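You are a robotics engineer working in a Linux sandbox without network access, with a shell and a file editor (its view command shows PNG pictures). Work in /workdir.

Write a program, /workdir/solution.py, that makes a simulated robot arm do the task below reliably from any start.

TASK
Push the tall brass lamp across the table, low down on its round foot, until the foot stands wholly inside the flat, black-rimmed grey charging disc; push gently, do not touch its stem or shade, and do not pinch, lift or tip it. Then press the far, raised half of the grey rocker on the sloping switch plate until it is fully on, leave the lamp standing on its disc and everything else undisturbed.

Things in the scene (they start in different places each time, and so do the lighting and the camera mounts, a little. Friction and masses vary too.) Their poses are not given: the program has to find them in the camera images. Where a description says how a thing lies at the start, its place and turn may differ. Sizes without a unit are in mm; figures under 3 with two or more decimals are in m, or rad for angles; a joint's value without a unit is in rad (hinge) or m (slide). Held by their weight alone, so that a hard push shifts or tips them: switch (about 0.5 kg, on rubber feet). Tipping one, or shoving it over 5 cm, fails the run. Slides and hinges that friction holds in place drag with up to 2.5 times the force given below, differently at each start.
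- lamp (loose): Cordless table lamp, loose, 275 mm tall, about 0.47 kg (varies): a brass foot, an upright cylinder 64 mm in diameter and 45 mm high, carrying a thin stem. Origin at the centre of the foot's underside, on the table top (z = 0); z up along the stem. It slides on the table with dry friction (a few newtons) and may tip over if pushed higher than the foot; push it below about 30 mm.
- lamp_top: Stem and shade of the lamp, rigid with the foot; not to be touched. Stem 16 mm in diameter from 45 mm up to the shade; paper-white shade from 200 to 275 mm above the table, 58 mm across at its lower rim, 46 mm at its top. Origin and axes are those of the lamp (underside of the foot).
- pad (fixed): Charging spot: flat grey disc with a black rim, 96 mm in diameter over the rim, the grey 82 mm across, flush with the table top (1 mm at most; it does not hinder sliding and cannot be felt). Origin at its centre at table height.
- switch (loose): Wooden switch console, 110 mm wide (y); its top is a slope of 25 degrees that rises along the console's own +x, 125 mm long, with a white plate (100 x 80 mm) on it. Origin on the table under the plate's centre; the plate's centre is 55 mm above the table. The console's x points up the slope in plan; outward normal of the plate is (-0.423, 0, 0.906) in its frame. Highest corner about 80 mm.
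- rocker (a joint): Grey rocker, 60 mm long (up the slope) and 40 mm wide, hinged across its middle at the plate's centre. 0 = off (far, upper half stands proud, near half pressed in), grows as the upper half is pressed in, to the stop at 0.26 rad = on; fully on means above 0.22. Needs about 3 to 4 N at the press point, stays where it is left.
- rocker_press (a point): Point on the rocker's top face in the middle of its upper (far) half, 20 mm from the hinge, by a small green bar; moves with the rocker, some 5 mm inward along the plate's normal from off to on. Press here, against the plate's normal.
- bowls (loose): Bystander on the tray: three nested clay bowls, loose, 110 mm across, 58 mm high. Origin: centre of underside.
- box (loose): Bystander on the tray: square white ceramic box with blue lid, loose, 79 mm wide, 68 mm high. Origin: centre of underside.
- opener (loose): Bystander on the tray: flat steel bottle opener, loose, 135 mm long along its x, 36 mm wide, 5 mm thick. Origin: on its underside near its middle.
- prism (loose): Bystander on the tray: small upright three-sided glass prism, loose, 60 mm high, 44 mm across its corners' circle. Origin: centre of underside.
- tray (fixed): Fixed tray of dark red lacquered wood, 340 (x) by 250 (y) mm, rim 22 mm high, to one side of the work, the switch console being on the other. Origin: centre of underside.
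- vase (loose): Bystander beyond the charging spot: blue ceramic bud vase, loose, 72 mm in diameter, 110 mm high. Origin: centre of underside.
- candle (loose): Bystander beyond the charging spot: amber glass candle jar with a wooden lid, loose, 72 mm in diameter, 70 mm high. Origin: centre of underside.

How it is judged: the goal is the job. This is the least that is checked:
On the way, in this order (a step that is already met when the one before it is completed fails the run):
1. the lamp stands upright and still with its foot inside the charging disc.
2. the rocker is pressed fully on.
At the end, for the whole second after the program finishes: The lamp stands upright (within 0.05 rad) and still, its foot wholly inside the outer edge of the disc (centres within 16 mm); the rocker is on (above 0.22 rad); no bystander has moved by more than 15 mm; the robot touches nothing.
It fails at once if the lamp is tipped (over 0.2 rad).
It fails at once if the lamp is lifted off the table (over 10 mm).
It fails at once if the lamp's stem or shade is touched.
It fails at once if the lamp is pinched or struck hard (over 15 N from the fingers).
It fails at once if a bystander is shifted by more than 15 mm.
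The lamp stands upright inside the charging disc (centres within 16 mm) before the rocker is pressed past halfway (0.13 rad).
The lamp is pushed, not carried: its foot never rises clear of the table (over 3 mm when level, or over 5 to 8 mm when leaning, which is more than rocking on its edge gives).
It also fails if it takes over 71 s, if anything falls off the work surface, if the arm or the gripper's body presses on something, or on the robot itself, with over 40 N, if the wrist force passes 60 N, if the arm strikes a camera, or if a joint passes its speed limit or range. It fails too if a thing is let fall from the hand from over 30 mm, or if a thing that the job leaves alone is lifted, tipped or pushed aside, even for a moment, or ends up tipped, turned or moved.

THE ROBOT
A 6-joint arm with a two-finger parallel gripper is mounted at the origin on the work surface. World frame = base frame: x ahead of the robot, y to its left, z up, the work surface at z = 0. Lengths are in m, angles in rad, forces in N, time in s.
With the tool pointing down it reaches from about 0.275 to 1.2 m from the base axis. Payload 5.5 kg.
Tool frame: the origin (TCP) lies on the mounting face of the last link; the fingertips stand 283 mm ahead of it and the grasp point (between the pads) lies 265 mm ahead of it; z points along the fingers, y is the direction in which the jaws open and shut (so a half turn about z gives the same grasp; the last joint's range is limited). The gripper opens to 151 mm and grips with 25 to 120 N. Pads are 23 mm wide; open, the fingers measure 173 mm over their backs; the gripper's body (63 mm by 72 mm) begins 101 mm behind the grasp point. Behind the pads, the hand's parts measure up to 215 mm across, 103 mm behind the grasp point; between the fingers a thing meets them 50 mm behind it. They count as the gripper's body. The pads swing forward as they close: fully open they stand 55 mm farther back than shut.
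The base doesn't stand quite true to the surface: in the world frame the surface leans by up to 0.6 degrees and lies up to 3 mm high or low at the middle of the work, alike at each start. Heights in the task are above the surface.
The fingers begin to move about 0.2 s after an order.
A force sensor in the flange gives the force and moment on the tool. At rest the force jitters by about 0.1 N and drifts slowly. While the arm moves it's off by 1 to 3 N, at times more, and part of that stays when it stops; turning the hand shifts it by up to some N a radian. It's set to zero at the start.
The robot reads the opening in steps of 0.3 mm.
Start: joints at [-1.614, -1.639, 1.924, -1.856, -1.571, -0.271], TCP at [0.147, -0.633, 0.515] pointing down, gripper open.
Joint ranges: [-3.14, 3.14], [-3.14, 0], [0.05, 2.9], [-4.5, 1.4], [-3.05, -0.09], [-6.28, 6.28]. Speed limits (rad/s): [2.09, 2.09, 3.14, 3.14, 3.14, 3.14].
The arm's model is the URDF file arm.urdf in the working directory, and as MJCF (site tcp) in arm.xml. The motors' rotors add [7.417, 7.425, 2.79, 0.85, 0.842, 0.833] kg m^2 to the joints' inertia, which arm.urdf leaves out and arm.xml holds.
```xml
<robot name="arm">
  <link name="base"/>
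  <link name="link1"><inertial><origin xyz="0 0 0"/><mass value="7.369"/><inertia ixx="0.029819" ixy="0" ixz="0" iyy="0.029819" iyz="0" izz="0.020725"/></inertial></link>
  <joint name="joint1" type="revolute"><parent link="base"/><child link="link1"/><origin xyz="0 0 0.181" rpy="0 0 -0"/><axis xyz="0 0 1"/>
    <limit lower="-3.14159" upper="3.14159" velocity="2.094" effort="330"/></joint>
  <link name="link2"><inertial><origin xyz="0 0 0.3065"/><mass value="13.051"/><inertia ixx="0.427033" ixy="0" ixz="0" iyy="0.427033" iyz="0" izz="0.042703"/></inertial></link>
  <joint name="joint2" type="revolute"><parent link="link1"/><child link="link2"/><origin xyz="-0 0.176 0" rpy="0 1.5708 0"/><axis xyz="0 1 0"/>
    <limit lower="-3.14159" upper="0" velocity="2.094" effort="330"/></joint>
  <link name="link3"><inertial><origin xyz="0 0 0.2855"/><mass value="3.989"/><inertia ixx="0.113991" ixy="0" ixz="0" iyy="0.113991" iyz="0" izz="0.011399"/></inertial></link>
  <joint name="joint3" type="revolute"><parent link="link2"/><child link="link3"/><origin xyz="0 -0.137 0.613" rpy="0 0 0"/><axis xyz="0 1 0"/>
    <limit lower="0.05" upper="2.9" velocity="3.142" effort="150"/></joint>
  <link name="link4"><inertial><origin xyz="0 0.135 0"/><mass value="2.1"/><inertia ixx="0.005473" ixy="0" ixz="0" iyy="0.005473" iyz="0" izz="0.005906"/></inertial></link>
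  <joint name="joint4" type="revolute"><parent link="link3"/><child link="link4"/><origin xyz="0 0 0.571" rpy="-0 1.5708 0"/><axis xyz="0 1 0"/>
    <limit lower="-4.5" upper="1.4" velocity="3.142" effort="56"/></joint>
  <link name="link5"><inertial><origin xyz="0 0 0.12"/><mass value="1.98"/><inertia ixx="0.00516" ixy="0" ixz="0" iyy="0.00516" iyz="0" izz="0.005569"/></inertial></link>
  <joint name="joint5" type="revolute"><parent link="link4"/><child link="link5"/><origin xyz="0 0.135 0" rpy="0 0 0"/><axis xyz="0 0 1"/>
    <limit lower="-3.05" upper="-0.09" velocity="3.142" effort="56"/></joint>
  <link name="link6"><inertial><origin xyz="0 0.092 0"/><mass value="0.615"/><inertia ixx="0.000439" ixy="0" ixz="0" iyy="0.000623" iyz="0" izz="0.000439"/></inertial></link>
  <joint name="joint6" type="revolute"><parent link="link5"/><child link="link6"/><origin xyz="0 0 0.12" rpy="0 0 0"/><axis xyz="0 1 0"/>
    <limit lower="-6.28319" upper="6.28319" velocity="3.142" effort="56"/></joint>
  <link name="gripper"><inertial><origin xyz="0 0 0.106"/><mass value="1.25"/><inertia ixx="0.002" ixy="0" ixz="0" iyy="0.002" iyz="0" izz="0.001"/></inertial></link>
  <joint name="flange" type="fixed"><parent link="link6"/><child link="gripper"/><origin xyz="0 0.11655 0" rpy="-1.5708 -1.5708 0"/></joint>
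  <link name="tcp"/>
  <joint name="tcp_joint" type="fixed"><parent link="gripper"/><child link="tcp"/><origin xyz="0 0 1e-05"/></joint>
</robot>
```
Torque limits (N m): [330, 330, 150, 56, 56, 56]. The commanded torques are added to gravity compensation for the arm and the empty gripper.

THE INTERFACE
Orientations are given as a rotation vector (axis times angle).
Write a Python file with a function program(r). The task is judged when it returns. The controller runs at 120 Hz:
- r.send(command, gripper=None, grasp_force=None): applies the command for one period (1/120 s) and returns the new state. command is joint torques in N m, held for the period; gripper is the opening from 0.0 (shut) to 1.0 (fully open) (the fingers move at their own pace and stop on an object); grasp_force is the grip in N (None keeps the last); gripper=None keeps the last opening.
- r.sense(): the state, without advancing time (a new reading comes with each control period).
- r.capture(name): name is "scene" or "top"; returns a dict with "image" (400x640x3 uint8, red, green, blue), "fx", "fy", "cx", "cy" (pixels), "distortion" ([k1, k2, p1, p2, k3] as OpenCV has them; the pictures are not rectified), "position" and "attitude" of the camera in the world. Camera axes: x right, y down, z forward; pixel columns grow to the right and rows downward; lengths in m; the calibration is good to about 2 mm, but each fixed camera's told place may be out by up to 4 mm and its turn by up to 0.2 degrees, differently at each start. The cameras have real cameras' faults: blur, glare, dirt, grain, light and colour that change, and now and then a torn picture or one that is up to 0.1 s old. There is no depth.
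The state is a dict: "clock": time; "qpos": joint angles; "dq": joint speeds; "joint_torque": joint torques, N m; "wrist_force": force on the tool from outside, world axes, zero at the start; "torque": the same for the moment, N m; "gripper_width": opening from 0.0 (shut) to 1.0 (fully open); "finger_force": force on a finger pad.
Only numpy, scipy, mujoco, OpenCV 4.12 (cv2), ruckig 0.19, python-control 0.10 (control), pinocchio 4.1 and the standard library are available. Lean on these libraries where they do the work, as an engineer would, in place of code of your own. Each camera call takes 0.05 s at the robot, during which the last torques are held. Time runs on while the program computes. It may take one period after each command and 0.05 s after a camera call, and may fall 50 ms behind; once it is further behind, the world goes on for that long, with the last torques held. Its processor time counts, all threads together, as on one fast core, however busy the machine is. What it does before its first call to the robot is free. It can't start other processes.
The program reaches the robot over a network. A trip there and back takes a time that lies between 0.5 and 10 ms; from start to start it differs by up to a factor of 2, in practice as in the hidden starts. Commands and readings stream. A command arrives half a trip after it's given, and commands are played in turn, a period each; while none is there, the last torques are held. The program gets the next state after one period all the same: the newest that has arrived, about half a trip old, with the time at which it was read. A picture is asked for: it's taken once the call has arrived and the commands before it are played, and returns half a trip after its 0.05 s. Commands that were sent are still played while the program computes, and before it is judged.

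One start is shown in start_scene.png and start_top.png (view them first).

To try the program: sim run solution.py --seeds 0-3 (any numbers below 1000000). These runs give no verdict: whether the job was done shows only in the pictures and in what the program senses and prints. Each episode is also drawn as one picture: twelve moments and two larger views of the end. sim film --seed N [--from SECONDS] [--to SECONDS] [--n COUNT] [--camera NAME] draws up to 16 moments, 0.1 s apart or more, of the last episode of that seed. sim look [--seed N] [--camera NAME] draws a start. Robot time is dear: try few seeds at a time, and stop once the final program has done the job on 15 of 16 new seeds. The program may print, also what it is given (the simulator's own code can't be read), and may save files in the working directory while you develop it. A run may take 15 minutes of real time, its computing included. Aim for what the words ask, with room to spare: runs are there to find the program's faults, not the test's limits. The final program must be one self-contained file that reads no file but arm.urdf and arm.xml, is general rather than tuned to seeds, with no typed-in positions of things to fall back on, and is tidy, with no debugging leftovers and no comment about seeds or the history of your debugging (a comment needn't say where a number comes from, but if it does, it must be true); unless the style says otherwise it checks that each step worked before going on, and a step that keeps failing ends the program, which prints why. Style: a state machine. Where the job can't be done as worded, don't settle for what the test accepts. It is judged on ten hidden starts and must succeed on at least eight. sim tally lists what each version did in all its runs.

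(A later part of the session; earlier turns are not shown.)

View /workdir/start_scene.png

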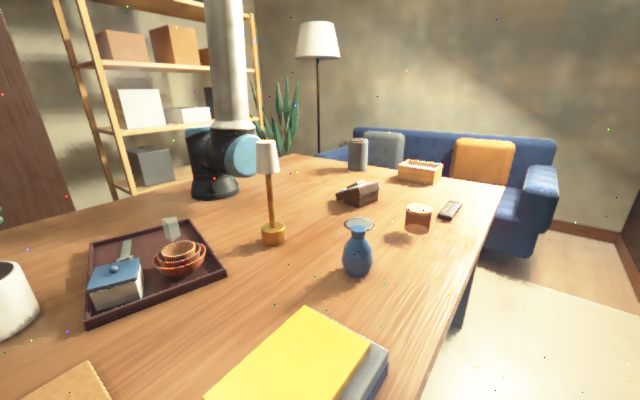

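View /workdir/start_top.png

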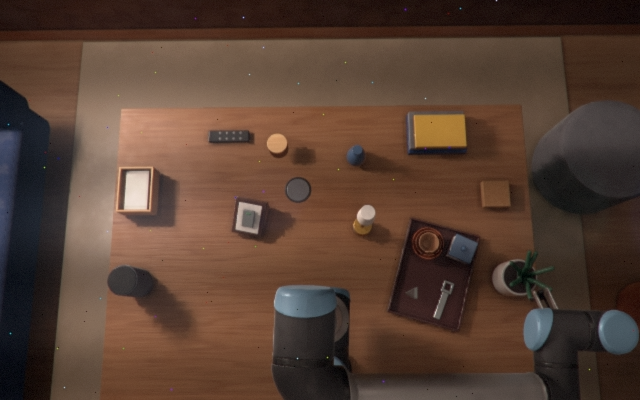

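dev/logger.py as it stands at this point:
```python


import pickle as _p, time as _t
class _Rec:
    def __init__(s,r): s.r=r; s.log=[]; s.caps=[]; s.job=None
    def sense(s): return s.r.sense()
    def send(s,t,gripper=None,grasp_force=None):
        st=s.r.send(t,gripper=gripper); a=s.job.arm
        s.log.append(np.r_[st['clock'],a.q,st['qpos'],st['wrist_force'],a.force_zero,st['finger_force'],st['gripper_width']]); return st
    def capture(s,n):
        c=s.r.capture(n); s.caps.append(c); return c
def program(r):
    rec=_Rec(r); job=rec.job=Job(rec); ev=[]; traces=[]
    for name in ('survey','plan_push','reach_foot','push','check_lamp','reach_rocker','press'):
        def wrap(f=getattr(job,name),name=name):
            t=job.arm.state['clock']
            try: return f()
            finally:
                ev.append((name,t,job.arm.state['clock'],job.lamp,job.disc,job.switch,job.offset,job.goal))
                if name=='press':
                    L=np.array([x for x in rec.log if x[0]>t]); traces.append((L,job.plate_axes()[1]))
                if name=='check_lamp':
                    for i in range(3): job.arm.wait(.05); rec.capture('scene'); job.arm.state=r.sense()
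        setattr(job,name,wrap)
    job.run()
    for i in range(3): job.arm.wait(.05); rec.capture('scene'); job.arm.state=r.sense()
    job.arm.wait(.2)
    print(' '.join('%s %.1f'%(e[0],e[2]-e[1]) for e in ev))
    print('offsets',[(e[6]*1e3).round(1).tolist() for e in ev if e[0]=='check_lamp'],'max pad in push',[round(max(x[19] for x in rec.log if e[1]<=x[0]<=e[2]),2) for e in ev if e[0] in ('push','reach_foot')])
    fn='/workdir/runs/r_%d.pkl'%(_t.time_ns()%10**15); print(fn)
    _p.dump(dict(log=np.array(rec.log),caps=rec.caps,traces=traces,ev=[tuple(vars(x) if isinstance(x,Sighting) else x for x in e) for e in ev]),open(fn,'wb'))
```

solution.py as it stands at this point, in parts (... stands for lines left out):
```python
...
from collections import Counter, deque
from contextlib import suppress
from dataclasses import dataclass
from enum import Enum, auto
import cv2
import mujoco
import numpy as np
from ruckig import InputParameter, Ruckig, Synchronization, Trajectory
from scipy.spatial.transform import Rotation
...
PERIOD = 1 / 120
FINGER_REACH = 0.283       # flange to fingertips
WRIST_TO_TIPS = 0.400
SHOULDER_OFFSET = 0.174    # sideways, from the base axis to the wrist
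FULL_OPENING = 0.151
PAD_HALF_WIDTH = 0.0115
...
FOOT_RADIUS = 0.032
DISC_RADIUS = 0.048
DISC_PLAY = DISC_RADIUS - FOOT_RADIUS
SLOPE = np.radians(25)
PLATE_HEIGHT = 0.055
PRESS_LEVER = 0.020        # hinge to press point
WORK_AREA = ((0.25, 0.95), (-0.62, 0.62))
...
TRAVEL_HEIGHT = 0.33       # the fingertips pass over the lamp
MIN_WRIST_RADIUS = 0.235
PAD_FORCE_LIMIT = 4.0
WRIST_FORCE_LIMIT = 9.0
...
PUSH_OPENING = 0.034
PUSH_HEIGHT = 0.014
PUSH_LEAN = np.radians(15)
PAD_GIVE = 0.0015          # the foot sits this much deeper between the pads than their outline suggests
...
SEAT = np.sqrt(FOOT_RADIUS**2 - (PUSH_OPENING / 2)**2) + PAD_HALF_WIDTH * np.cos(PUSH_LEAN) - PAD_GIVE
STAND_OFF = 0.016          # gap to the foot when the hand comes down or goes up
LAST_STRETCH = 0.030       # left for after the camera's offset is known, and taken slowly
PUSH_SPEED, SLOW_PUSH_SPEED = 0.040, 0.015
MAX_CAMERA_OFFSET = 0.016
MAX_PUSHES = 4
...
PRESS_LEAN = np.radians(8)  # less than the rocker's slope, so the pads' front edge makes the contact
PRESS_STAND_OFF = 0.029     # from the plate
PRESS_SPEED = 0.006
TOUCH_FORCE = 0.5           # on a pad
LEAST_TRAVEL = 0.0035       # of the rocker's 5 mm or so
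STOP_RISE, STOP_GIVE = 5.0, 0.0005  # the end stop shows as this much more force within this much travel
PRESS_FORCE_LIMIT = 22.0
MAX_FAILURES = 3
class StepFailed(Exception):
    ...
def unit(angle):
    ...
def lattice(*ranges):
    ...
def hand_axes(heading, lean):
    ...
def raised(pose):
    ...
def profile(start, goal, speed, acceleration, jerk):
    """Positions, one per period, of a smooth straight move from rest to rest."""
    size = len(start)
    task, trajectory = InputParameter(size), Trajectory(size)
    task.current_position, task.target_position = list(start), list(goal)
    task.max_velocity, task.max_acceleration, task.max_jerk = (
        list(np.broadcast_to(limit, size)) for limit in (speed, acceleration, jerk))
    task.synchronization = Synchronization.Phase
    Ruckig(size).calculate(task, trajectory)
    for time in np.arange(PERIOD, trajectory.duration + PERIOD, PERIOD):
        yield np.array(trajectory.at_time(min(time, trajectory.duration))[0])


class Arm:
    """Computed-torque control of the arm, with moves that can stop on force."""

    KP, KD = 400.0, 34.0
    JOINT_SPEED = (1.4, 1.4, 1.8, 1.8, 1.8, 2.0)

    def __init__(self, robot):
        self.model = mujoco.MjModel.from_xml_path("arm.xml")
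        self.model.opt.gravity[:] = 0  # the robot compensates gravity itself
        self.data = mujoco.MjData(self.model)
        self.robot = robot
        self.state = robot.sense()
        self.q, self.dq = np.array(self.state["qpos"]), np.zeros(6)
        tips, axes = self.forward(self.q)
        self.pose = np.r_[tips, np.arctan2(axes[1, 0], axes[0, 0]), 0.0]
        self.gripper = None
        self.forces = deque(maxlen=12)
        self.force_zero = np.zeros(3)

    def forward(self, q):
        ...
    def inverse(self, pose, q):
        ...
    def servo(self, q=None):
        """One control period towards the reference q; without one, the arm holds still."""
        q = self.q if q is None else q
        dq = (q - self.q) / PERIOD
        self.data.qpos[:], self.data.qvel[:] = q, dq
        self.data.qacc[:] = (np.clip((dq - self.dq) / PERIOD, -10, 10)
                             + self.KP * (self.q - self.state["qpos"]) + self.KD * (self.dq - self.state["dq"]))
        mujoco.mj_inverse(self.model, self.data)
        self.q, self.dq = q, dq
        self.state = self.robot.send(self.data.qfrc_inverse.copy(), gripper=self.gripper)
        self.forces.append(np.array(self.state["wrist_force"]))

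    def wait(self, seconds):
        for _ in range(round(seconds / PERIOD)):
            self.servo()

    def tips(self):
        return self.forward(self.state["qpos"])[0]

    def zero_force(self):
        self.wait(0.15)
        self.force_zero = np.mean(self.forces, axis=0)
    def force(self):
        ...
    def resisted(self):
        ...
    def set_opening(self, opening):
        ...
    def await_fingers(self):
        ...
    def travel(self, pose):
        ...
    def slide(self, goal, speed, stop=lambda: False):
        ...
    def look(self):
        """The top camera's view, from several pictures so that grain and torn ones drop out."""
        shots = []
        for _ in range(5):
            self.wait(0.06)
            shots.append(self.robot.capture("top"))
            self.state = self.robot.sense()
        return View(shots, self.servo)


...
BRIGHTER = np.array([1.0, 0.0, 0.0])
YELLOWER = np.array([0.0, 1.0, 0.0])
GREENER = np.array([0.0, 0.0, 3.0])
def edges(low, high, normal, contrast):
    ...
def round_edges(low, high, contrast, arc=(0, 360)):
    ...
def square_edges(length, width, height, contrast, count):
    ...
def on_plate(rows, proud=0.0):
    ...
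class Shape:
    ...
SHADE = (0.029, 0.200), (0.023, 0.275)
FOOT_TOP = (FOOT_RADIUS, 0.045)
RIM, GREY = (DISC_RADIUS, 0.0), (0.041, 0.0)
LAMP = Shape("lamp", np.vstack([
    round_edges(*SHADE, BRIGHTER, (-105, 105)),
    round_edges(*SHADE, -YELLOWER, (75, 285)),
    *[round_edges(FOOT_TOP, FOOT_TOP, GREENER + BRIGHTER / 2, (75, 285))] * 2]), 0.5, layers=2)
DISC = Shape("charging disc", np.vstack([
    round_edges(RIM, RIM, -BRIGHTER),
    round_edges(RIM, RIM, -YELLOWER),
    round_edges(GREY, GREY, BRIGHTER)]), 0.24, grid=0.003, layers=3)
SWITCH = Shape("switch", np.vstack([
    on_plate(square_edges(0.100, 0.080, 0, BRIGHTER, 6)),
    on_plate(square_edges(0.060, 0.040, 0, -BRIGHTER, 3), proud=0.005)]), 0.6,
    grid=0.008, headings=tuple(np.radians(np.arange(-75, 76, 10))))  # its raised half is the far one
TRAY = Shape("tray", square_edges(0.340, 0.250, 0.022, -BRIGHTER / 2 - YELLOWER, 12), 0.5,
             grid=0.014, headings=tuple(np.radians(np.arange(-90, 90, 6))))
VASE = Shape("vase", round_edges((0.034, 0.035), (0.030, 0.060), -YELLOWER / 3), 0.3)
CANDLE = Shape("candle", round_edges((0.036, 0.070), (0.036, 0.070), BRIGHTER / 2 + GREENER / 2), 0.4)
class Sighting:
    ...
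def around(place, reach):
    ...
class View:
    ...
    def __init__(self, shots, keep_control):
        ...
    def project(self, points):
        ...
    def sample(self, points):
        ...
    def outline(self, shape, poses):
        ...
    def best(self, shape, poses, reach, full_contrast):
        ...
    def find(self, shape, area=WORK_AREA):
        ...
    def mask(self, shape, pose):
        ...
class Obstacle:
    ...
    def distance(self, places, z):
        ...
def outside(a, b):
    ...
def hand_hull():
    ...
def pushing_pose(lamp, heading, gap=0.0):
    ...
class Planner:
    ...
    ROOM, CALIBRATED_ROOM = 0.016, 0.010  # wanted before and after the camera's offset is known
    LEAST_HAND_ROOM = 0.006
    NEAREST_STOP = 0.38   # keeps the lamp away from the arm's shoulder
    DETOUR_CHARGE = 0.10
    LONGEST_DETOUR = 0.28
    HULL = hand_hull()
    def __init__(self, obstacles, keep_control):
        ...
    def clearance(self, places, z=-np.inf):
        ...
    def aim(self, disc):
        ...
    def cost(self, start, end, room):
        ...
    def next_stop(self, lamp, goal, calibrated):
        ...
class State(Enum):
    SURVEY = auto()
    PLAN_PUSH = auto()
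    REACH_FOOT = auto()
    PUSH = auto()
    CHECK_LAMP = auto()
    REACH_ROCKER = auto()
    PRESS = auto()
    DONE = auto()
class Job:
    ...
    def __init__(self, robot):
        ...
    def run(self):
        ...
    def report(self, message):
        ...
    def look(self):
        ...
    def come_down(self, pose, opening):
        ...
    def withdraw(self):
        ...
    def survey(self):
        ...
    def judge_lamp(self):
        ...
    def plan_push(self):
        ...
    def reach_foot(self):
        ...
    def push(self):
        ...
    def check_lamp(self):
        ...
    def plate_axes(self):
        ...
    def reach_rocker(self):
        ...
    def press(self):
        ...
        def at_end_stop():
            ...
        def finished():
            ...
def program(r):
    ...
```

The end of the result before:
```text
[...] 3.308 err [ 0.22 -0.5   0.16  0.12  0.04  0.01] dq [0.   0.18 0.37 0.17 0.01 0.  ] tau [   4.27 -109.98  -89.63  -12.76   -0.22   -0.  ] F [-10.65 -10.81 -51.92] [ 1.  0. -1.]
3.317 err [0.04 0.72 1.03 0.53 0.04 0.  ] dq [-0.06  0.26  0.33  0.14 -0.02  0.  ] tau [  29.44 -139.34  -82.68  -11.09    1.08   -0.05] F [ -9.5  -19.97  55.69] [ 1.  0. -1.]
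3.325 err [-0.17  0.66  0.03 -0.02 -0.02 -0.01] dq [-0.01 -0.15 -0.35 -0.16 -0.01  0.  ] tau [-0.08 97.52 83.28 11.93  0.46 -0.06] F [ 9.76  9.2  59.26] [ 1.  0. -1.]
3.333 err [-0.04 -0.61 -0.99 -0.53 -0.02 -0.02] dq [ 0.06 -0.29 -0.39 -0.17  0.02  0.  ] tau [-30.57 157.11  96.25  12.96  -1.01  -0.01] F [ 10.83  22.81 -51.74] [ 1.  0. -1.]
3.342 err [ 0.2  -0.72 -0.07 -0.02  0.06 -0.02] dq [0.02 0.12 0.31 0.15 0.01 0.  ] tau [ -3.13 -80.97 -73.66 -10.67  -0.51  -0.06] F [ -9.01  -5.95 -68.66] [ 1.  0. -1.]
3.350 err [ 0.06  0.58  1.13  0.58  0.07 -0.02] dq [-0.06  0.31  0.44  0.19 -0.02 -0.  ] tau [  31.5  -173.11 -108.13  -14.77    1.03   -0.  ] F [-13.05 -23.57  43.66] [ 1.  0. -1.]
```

```bash
cd /workdir; cp dev/early.txt dev/early_unstable.txt; cat > dev/ident.py <<'E'
import numpy as np, mujoco
np.set_printoptions(linewidth=200,precision=3,suppress=True)
L=np.loadtxt('dev/early_unstable.txt'); L=L[L[:,0]>.7]; h=1/120
m=mujoco.MjModel.from_xml_path('arm.xml'); d=mujoco.MjData(m)
def mass(q):
    d.qpos[:]=q; mujoco.mj_forward(m,d); M=np.zeros((6,6))
    for i in range(6): mujoco.mj_mulM(m,d,M[i],np.eye(6)[i])
    return M
if __name__=='__main__':
    M=mass(L[0,1:7]); J=np.diag(m.dof_armature); Ml=M-J; print(M)
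    t=L[:,0]; q=L[:,7:13]-L[:,1:7]; v=L[:,13:19]; u=L[:,19:25]
    print('amp',[(round(t[i],1),np.abs(v[i:i+12,2]).max().round(3)) for i in range(0,len(t),24)])
    print('noise q',q[:40].std(0)*1e3,'v',v[:40].std(0))
    n=slice(-70,None); T=t[n]-t[-1]
    best=min(((np.linalg.lstsq(np.c_[np.exp(s*T)*np.cos(w*T),np.exp(s*T)*np.sin(w*T)],v[n,2],rcond=None)[1][0],s,w) for s in np.arange(0,5,.1) for w in np.arange(160,200,.2)))
    _,s,w=best; print('sigma',s,'omega',w); A=np.c_[np.exp(s*T)*np.cos(w*T),-np.exp(s*T)*np.sin(w*T),T*0+1]
    ph=lambda y:(lambda c:c[0]+1j*c[1])(np.linalg.lstsq(A,y[n],rcond=None)[0]); S=s+1j*w
    Q,V,U=ph(q),ph(v),ph(u)
    print('link vel / dq',np.abs(S*Q/V),np.degrees(np.angle(S*Q/V)))
    mom=J@V*S+Ml@Q*S*S; zoh=np.abs((1-np.exp(-S*h))/(S*h))
    print('momentum/torque',np.abs(mom/U)/zoh,'lag ms',-np.angle(mom/U)/w*1e3%(2e3*np.pi/w))
    print('spring',(Ml@Q*S*S)/(V/S-Q))
    for name,lo,hi in(('early',0,100),):
        F=np.abs(np.fft.rfft(v[lo:hi]*np.hanning(hi-lo)[:,None],axis=0)); print(np.fft.rfftfreq(hi-lo,h)[F.argmax(0)])
E
python dev/ident.py
```

```text
[[10.461 -1.192  0.238  0.058  0.21  -0.002]
 [-1.192 13.565  1.938  0.218  0.    -0.   ]
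 [ 0.238  1.938  5.916  0.442  0.     0.   ]
 [ 0.058  0.218  0.442  0.986  0.     0.   ]
 [ 0.21   0.     0.     0.     0.917 -0.   ]
 [-0.002 -0.     0.     0.    -0.     0.835]]
amp [(np.float64(0.7), np.float64(0.003)), (np.float64(0.9), np.float64(0.002)), (np.float64(1.1), np.float64(0.003)), (np.float64(1.3), np.float64(0.004)), (np.float64(1.5), np.float64(0.006)), (np.float64(1.7), np.float64(0.014)), (np.float64(1.9), np.float64(0.02)), (np.float64(2.1), np.float64(0.032)), (np.float64(2.3), np.float64(0.056)), (np.float64(2.5), np.float64(0.092)), (np.float64(2.7), np.float64(0.147)), (np.float64(2.9), np.float64(0.239)), (np.float64(3.1), np.float64(0.367)), (np.float64(3.3), np.float64(0.439))]
noise q [0.029 0.022 0.015 0.033 0.015 0.011] v [0.002 0.001 0.001 0.001 0.001 0.001]
sigma 2.3000000000000003 omega 181.1999999999988
link vel / dq [0.558 0.537 0.373 0.429 0.407 0.541] [ 179.947 -163.789 -134.024 -133.492  174.567  131.05 ]
momentum/torque [1.763 1.43  1.317 1.305 2.12  3.742] lag ms [12.153 11.847 12.095 12.152 11.103  6.995]
spring [78226.882+35502.677j 87810.778+30543.165j 42824.499+14178.643j 12940.163 +4096.517j  7716.53  +2951.605j  3736.704 -1782.031j]
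[36.  28.8 30.  28.8 14.4 15.6]
```

```bash
cd /workdir; cat > dev/stab.py <<'E'
import sys; sys.path[:0]=['dev','.']
from ident import *
from scipy.linalg import expm
from scipy.optimize import least_squares
J=np.diag(m.dof_armature); I=np.eye(6); Z=0*I
def loop(q,K,D,tv,nd,KP,KD,al):
    """two-mass joints; qpos on the link, dq on the motor through a lag tv; nd whole periods of delay"""
    M=mass(q); Li=np.linalg.inv(M-J); Ji=np.linalg.inv(J); K=np.diag(K); D=np.diag(D)
    A=np.block([[Z,Z,I,Z,Z],[Z,Z,Z,I,Z],[-Li@K,Li@K,-Li@D,Li@D,Z],[Ji@K,-Ji@K,Ji@D,-Ji@D,Z],[Z,Z,Z,I/tv,-I/tv]]); B=np.vstack([Z,Z,Z,Ji,Z])
    E=expm(np.block([[A,B],[np.zeros((6,36))]])*h); n=36+6*nd; F=np.zeros((n,n)); S=np.eye(n)
    vh=(1-al)*S[30:36]+al*S[24:30]; a=-KP*S[0:6]-KD*vh
    F[30:36]=vh+h*a; u=M@a
    for k in range(nd): F[36+6*k:42+6*k]=u; u=S[36+6*k:42+6*k]
    F[:30]=E[:30,:30]@S[:30]+E[:30,30:]@u
    z,V=np.linalg.eig(F); k=np.abs(z)>1e-6
    return np.log(z[k].astype(complex))/h,V[:,k]
q0=L[0,1:7]; ratio=np.array([.537,.373,.429])*np.exp(1j*np.radians([-163.8,-134,-133.5]))
def res(x):
    K=np.exp(x[[0,0,1,2,2,2]]); s,V=loop(q0,K,K*x[3],x[4],1,400,34,1); i=np.argmin(np.abs(s-(2.3+181.2j))); r=s[i]*V[1:4,i]/V[25:28,i]-ratio
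    return np.r_[(s[i].real-2.3)/5,(s[i].imag-181.2)/20,r.real,r.imag]
fit=least_squares(res,[11.3,10.6,9.4,5e-4,2e-3],bounds=([8,8,6,0,1e-4],[14,14,13,1e-2,2e-2]),x_scale=[1,1,1,1e-3,1e-3]); x=fit.x; K=np.exp(x[[0,0,1,2,2,2]])
print('K',K,'D/K',x[3],'tv',x[4],'res',fit.fun)
poses=[q0,[-.9,-2.4,2.78,-2.2,-1.34,-.9],[-.9,-2.44,2.19,-1.5,-1.34,-.9],[-.3,-1.75,2.35,-2.4,-1.5,0],[.3,-1.35,1.55,-1.77,-1.57,0]]
for KP,KD,al in [(400,34,1),(400,34,.4),(400,34,.3),(400,34,.2),(300,30,.25),(400,40,.2),(500,45,.15)]:
    o=[]
    for nd in (0,1,2,3):
        hf,zl=-1e9,1
        for q in poses:
            for ks in (.5,.75,1,1.4,2):
                for ds in (.5,1):
                    s,_=loop(np.array(q),K*ks,K*x[3]*ds*ks**.5,x[4],nd,KP,KD,al); hi=np.abs(s.imag)>70
                    hf=max(hf,s[hi].real.max()); zl=min(zl,(-s[~hi].real/np.abs(s[~hi])).min())
        o.append('delay %d: flex growth %5.1f rigid zeta %5.2f'%(nd,hf,zl))
    print(KP,KD,al,'stiff %.0f |'%(KP/(1+KD*h*(1-al)/al)),' | '.join(o))
E
OMP_NUM_THREADS=1 python dev/stab.py
```

```text
K [66320.442 66320.442 43790.99  14905.046 14905.046 14905.046] D/K 0.0006365825632708003 tv 0.00010000019735092932 res [-0.007 -0.099 -0.532 -0.191 -0.023  0.057 -0.091 -0.003]
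400 34 1 stiff 400 | delay 0: flex growth -10.4 rigid zeta  0.62 | delay 1: flex growth  16.5 rigid zeta  0.40 | delay 2: flex growth  17.6 rigid zeta  0.22 | delay 3: flex growth  16.6 rigid zeta  0.08
400 34 0.4 stiff 281 | delay 0: flex growth  -6.4 rigid zeta  0.62 | delay 1: flex growth   4.4 rigid zeta  0.43 | delay 2: flex growth   8.1 rigid zeta  0.24 | delay 3: flex growth   8.5 rigid zeta  0.10
400 34 0.3 stiff 241 | delay 0: flex growth  -5.5 rigid zeta  0.62 | delay 1: flex growth   2.3 rigid zeta  0.45 | delay 2: flex growth   5.7 rigid zeta  0.26 | delay 3: flex growth   6.2 rigid zeta  0.12
400 34 0.2 stiff 188 | delay 0: flex growth  -4.9 rigid zeta  0.62 | delay 1: flex growth   0.1 rigid zeta  0.50 | delay 2: flex growth   2.9 rigid zeta  0.31 | delay 3: flex growth   3.5 rigid zeta  0.16
300 30 0.25 stiff 171 | delay 0: flex growth  -5.0 rigid zeta  0.62 | delay 1: flex growth   0.9 rigid zeta  0.54 | delay 2: flex growth   4.0 rigid zeta  0.35 | delay 3: flex growth   4.5 rigid zeta  0.20
400 40 0.2 stiff 171 | delay 0: flex growth  -5.0 rigid zeta  0.62 | delay 1: flex growth   0.9 rigid zeta  0.55 | delay 2: flex growth   3.8 rigid zeta  0.35 | delay 3: flex growth   4.5 rigid zeta  0.20
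500 45 0.15 stiff 160 | delay 0: flex growth  -4.9 rigid zeta  0.62 | delay 1: flex growth  -0.4 rigid zeta  0.59 | delay 2: flex growth   2.2 rigid zeta  0.38 | delay 3: flex growth   3.1 rigid zeta  0.22
```

```bash
cd /workdir; python - <<'E'
s=open('dev/stab.py').read()
a=s.index("q0=L[0,1:7]"); b=s.index("poses=")
s=s[:a]+'''q0=L[0,1:7]; T=L[-70:,0]-L[-1,0]; S0=2.3+181.2j
A=np.c_[np.exp(2.3*T)*np.cos(181.2*T),-np.exp(2.3*T)*np.sin(181.2*T),T*0+1]
ph=lambda y:(lambda c:c[0]+1j*c[1])(np.linalg.lstsq(A,y[-70:],rcond=None)[0]); shape=np.r_[ph(L[:,7:13])*181*2,ph(L[:,13:19])]; shape/=shape[8]
def res(x):
    K=np.exp(x[[0,0,1,2,5,5]]); s,V=loop(q0,K,K*x[3],x[4],1,400,34,1); i=np.argmin(np.abs(s-S0)); v=np.r_[V[:6,i]*181*2,V[24:30,i]]; r=v/v[8]-shape
    return np.r_[(s[i].real-2.3)/5,(s[i].imag-181.2)/20,r.real,r.imag]
rng=np.random.default_rng(0)
fit=min((least_squares(res,[11.3+rng.normal(0,.2),10.6+rng.normal(0,.2),9.4,rng.uniform(2e-4,2e-3),rng.uniform(2e-4,3e-3),9],bounds=([8,8,6,0,1e-4,6],[14,14,13,1e-2,2e-2,13]),x_scale=[1,1,1,1e-3,1e-3,1],max_nfev=60) for _ in range(14)),key=lambda f:f.cost); x=fit.x; K=np.exp(x[[0,0,1,2,5,5]])
print('K',K,'D/K',x[3],'tv',x[4],'res',fit.fun); s,_=loop(q0,K,K*x[3],x[4],1,1e-3,1e-3,1); print('open loop',s[s.imag>70])
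'''+s[b:]
open('dev/stab.py','w').write(s)
E
OMP_NUM_THREADS=1 python dev/stab.py
```

```text
K [103754.756 103754.756  48266.52   14441.529  11871.835  11871.835] D/K 0.0013149675136854486 tv 0.00010000000000000002 res [-0.005 -0.027  0.059 -0.103  0.041  0.041  0.016 -0.    -0.026 -0.001  0.    -0.001 -0.012 -0.    -0.054  0.089  0.057  0.019 -0.022 -0.    -0.051  0.07  -0.    -0.008 -0.025  0.   ]
open loop [ -17.375+161.631j  -24.718+192.315j  -39.099+240.706j -152.363+297.34j  -153.41 +295.95j  -914.543+376.991j -938.5  +376.991j -952.085+376.991j -968.769+376.991j -964.683+376.991j -963.851+376.991j]
400 34 1 stiff 400 | delay 0: flex growth -20.1 rigid zeta  0.85 | delay 1: flex growth  14.1 rigid zeta  0.50 | delay 2: flex growth  16.8 rigid zeta  0.27 | delay 3: flex growth  13.6 rigid zeta  0.10
400 34 0.4 stiff 281 | delay 0: flex growth -12.6 rigid zeta  0.81 | delay 1: flex growth   1.3 rigid zeta  0.49 | delay 2: flex growth   6.2 rigid zeta  0.27 | delay 3: flex growth   4.7 rigid zeta  0.11
400 34 0.3 stiff 241 | delay 0: flex growth -10.9 rigid zeta  0.78 | delay 1: flex growth  -0.9 rigid zeta  0.50 | delay 2: flex growth   3.5 rigid zeta  0.29 | delay 3: flex growth   2.3 rigid zeta  0.13
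400 34 0.2 stiff 188 | delay 0: flex growth  -9.6 rigid zeta  0.77 | delay 1: flex growth  -3.1 rigid zeta  0.52 | delay 2: flex growth   0.3 rigid zeta  0.33 | delay 3: flex growth  -0.3 rigid zeta  0.17
300 30 0.25 stiff 171 | delay 0: flex growth  -9.7 rigid zeta  0.83 | delay 1: flex growth  -2.2 rigid zeta  0.57 | delay 2: flex growth   1.4 rigid zeta  0.37 | delay 3: flex growth   0.5 rigid zeta  0.21
400 40 0.2 stiff 171 | delay 0: flex growth -10.0 rigid zeta  0.84 | delay 1: flex growth  -2.5 rigid zeta  0.58 | delay 2: flex growth   1.4 rigid zeta  0.37 | delay 3: flex growth   0.6 rigid zeta  0.21
500 45 0.15 stiff 160 | delay 0: flex growth  -9.7 rigid zeta  0.86 | delay 1: flex growth  -3.8 rigid zeta  0.62 | delay 2: flex growth  -0.3 rigid zeta  0.40 | delay 3: flex growth  -0.6 rigid zeta  0.23
```

```bash
cd /workdir; cat > dev/stab2.py <<'E'
import sys; sys.path[:0]=['dev','.']
from ident import *
from scipy.linalg import expm
J=np.diag(m.dof_armature); I=np.eye(6); Z=0*I
K0=np.array([103754,103754,48266,14441,11871,11871.]); DK=.0013
def loop(q,K,D,nd,KP,KD,al,mode,ms=1):
    M=mass(q); Li=np.linalg.inv((M-J)*ms); Ji=np.linalg.inv(J); K=np.diag(K); D=np.diag(D)
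    A=np.block([[Z,Z,I,Z],[Z,Z,Z,I],[-Li@K,Li@K,-Li@D,Li@D],[Ji@K,-Ji@K,Ji@D,-Ji@D]]); B=np.vstack([Z,Z,Z,Ji])
    E=expm(np.block([[A,B],[np.zeros((6,30))]])*h); n=42+6*nd; F=np.zeros((n,n)); S=np.eye(n)
    vm=S[18:24]; vl=(S[:6]-S[30:36])/h; W=np.linalg.solve(M,J)
    y={'motor':vm,'mom':W@vm+(I-W)@vl,'momavg':W@(vm+S[36:42])/2+(I-W)@vl}[mode]
    F[30:36]=S[:6]; F[36:42]=vm
    vh=(1-al)*S[24:30]+al*y; a=-KP*S[0:6]-KD*vh
    F[24:30]=vh+h*a; u=M@a
    for k in range(nd): F[42+6*k:48+6*k]=u; u=S[42+6*k:48+6*k]
    F[:24]=E[:24,:24]@S[:24]+E[:24,24:]@u
    z=np.linalg.eigvals(F); return np.log(z[np.abs(z)>1e-6].astype(complex))/h
poses=[L[0,1:7],[-.9,-2.4,2.78,-2.2,-1.34,-.9],[-.9,-2.44,2.19,-1.5,-1.34,-.9],[-.3,-1.75,2.35,-2.4,-1.5,0],[.3,-1.35,1.55,-1.77,-1.57,0]]
for KP,KD,al,mode in [(400,34,.2,'motor'),(400,34,1,'mom'),(400,34,.5,'mom'),(400,34,.3,'mom'),(400,34,1,'momavg'),(400,34,.5,'momavg'),(400,34,.3,'momavg'),(300,30,.4,'momavg'),(300,30,.4,'mom'),(260,28,1,'momavg')]:
    o=[]
    for nd in (0,1,2):
        hf,zl=-1e9,1
        for q in poses:
            for ks in (.5,.75,1,1.4,2):
                for ds in (.5,1):
                  for ms in (.9,1.1):
                    s=loop(np.array(q),K0*ks,K0*DK*ds*ks**.5,nd,KP,KD,al,mode,ms); hi=np.abs(s.imag)>70
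                    hf=max(hf,s[hi].real.max()); zl=min(zl,(-s[~hi].real/np.abs(s[~hi])).min())
        o.append('delay %d: flex %5.1f zeta %5.2f'%(nd,hf,zl))
    print(KP,KD,al,mode.ljust(7),'stiff %.0f |'%(KP/(1+KD*h*(1-al)/al)),' | '.join(o))
E
OMP_NUM_THREADS=1 python dev/stab2.py
```

```text
400 34 0.2 motor   stiff 188 | delay 0: flex  -9.2 zeta  0.74 | delay 1: flex  -2.8 zeta  0.50 | delay 2: flex   0.8 zeta  0.30
400 34 1 mom     stiff 400 | delay 0: flex  -6.1 zeta  0.85 | delay 1: flex  -7.0 zeta  0.54 | delay 2: flex  -2.1 zeta  0.18
400 34 0.5 mom     stiff 312 | delay 0: flex  -8.4 zeta  0.85 | delay 1: flex  -8.8 zeta  0.49 | delay 2: flex  -4.6 zeta  0.19
400 34 0.3 mom     stiff 241 | delay 0: flex  -7.7 zeta  0.82 | delay 1: flex  -8.8 zeta  0.48 | delay 2: flex  -5.7 zeta  0.23
400 34 1 momavg  stiff 400 | delay 0: flex  -4.0 zeta  0.85 | delay 1: flex  -7.7 zeta  0.49 | delay 2: flex  -5.9 zeta  0.15
400 34 0.5 momavg  stiff 312 | delay 0: flex  -5.5 zeta  0.85 | delay 1: flex  -7.1 zeta  0.43 | delay 2: flex  -6.4 zeta  0.16
400 34 0.3 momavg  stiff 241 | delay 0: flex  -5.6 zeta  0.76 | delay 1: flex  -7.1 zeta  0.44 | delay 2: flex  -6.7 zeta  0.20
300 30 0.4 momavg  stiff 218 | delay 0: flex  -5.6 zeta  0.85 | delay 1: flex  -6.6 zeta  0.52 | delay 2: flex  -6.2 zeta  0.26
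300 30 0.4 mom     stiff 218 | delay 0: flex  -8.0 zeta  0.85 | delay 1: flex  -8.7 zeta  0.57 | delay 2: flex  -5.4 zeta  0.29
260 28 1 momavg  stiff 260 | delay 0: flex  -4.5 zeta  0.85 | delay 1: flex  -6.7 zeta  0.72 | delay 2: flex  -5.7 zeta  0.32
```

```bash
cd /workdir; python - <<'E'
s=open('solution.py').read()
def rep(a,b):
    global s
    assert s.count(a)==1,a
    s=s.replace(a,b)
rep("KP, KD = 400.0, 34.0","KP, KD = 260.0, 28.0")
rep('''        self.data.qpos[:], self.data.qvel[:] = q, dq
        self.data.qacc[:] = (np.clip((dq - self.dq) / PERIOD, -10, 10)
                             + self.KP * (self.q - self.state["qpos"]) + self.KD * (self.dq - self.state["dq"]))
        mujoco.mj_inverse(self.model, self.data)
        self.q, self.dq = q, dq
        self.state = self.robot.send(self.data.qfrc_inverse.copy(), gripper=self.gripper)
        self.forces.append(np.array(self.state["wrist_force"]))
''','''        self.data.qpos[:], self.data.qvel[:] = q, dq
        self.data.qacc[:] = (np.clip((dq - self.dq) / PERIOD, -10, 10)
                             + self.KP * (self.q - self.state["qpos"]) + self.KD * (self.dq - self.link_speed))
        mujoco.mj_inverse(self.model, self.data)
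        # The joints are elastic. Damping the rotors by their own speed and the links by theirs acts on
        # the total momentum, in which ringing cancels, so that delayed feedback cannot pump it up.
        torque = self.data.qfrc_inverse - self.KD * self.model.dof_armature * (self.rotor_speed - self.link_speed)
        self.q, self.dq = q, dq
        self.take_reading(self.robot.send(torque, gripper=self.gripper))

    def take_reading(self, state):
        interval = state["clock"] - self.state["clock"]
        if interval > PERIOD / 4:
            self.link_speed = np.subtract(state["qpos"], self.state["qpos"]) / interval
            self.rotor_speed = np.add(state["dq"], self.state["dq"]) / 2
            self.forces.append(np.array(state["wrist_force"]))
            self.state = state
''')
rep("            self.state = self.robot.sense()\n","            self.take_reading(self.robot.sense())\n")
rep("        tips, axes = self.forward(self.q)\n        self.pose","        self.link_speed, self.rotor_speed = np.zeros(6), np.zeros(6)\n        tips, axes = self.forward(self.q)\n        self.pose")
open('solution.py','w').write(s)
l=open('dev/logger.py').read().replace("job.arm.state=r.sense()","job.arm.take_reading(r.sense())")
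open('dev/logger.py','w').write(l)
l=l.replace("st['gripper_width']]); return st","st['gripper_width']]); old=getattr(s,'old',st); s.old=st; return old")
open('dev/logger_delay.py','w').write(l)
E
mv runs/* old/; cat solution.py dev/logger.py > dev/logged.py; cat solution.py dev/logger_delay.py > dev/delayed.py; sim run dev/logged.py --seeds 1004;  sim run dev/delayed.py --seeds 1004; python dev/ana.py runs/*; python - <<'E'
import cv2,numpy as np,pickle,glob
a,b,c=[cv2.imread(f'/workdir/dev/{x}.png') for x in 'abc']
W=1920; cv2.imwrite('/workdir/dev/t.png',np.vstack([cv2.copyMakeBorder(i,0,0,0,W-i.shape[1],0) for i in (a,b,c)]))
for f in sorted(glob.glob('/workdir/runs/*')):
    L=pickle.load(open(f,'rb'))['log']; hp=L[2:,13:16]-L[:-2,13:16]; print([round(float(hp[i:i+360].std()),2) for i in range(0,len(hp),360)],np.unique(np.diff(L[:,0]).round(4),return_counts=True))
E
```

View /workdir/dev/t.png

```text
seed 1004: ran (42.33 s)
  peaks (forces smoothed over 0.04 s; joint_speed as a share of its limit): {'wrist_N': 13.49, 'joint_speed': 0.67}
  printed:
      3.4 s  lamp at [0.445 0.004], disc at [0.649 0.061], switch at [ 0.629 -0.308]
      3.4 s  lamp 212.1 mm from the disc's centre
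     18.2 s  lamp 35.7 mm from the disc's centre
     30.7 s  lamp 2.0 mm from the disc's centre
     40.2 s  rocker on, at its end stop (5.7 mm of travel, 12 N)
    survey 3.4 plan_push 0.0 reach_foot 4.8 push 7.6 check_lamp 2.4 plan_push 0.0 reach_foot 4.4 push 5.4 check_lamp 2.4 reach_rocker 3.7 press 5.5
    offsets [[3.7, 5.8], [1.9, 6.7]] max pad in push [np.float64(0.0), np.float64(1.06), np.float64(0.0), np.float64(0.99)]
    /workdir/runs/r_222014966093782.pkl
seed 1004 drawn, picture: /workdir/pics/film_29_1004.png
1 run
seed 1004: ran (42.31 s)
  peaks (forces smoothed over 0.04 s; joint_speed as a share of its limit): {'wrist_N': 14.53, 'joint_speed': 0.67}
  printed:
      3.4 s  lamp at [0.446 0.004], disc at [0.649 0.061], switch at [ 0.629 -0.308]
      3.4 s  lamp 211.5 mm from the disc's centre
     18.1 s  lamp 35.5 mm from the disc's centre
     30.7 s  lamp 1.2 mm from the disc's centre
     40.2 s  rocker on, at its end stop (5.8 mm of travel, 12 N)
    survey 3.4 plan_push 0.0 reach_foot 4.8 push 7.6 check_lamp 2.4 plan_push 0.0 reach_foot 4.4 push 5.4 check_lamp 2.4 reach_rocker 3.7 press 5.5
    offsets [[3.4, 5.8], [2.4, 6.4]] max pad in push [np.float64(0.0), np.float64(1.08), np.float64(0.0), np.float64(0.98)]
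    /workdir/runs/r_222139021571357.pkl
seed 1004 drawn, picture: /workdir/pics/film_30_1004.png
1 run
[0.22, 0.7, 0.38, 0.41, 0.49, 0.66, 0.64, 0.36, 0.45, 0.63, 0.61, 0.27, 0.52, 0.22] (array([0.0083, 0.0084, 0.0666, 0.0667, 0.075 ]), array([3145, 1573,    4,    9,   11]))
[0.27, 0.72, 0.38, 0.41, 0.49, 0.67, 0.64, 0.34, 0.46, 0.64, 0.6, 0.26, 0.57, 0.23] (array([0.0083, 0.0084, 0.0666, 0.0667, 0.075 ]), array([3145, 1571,    3,   10,   11]))
```

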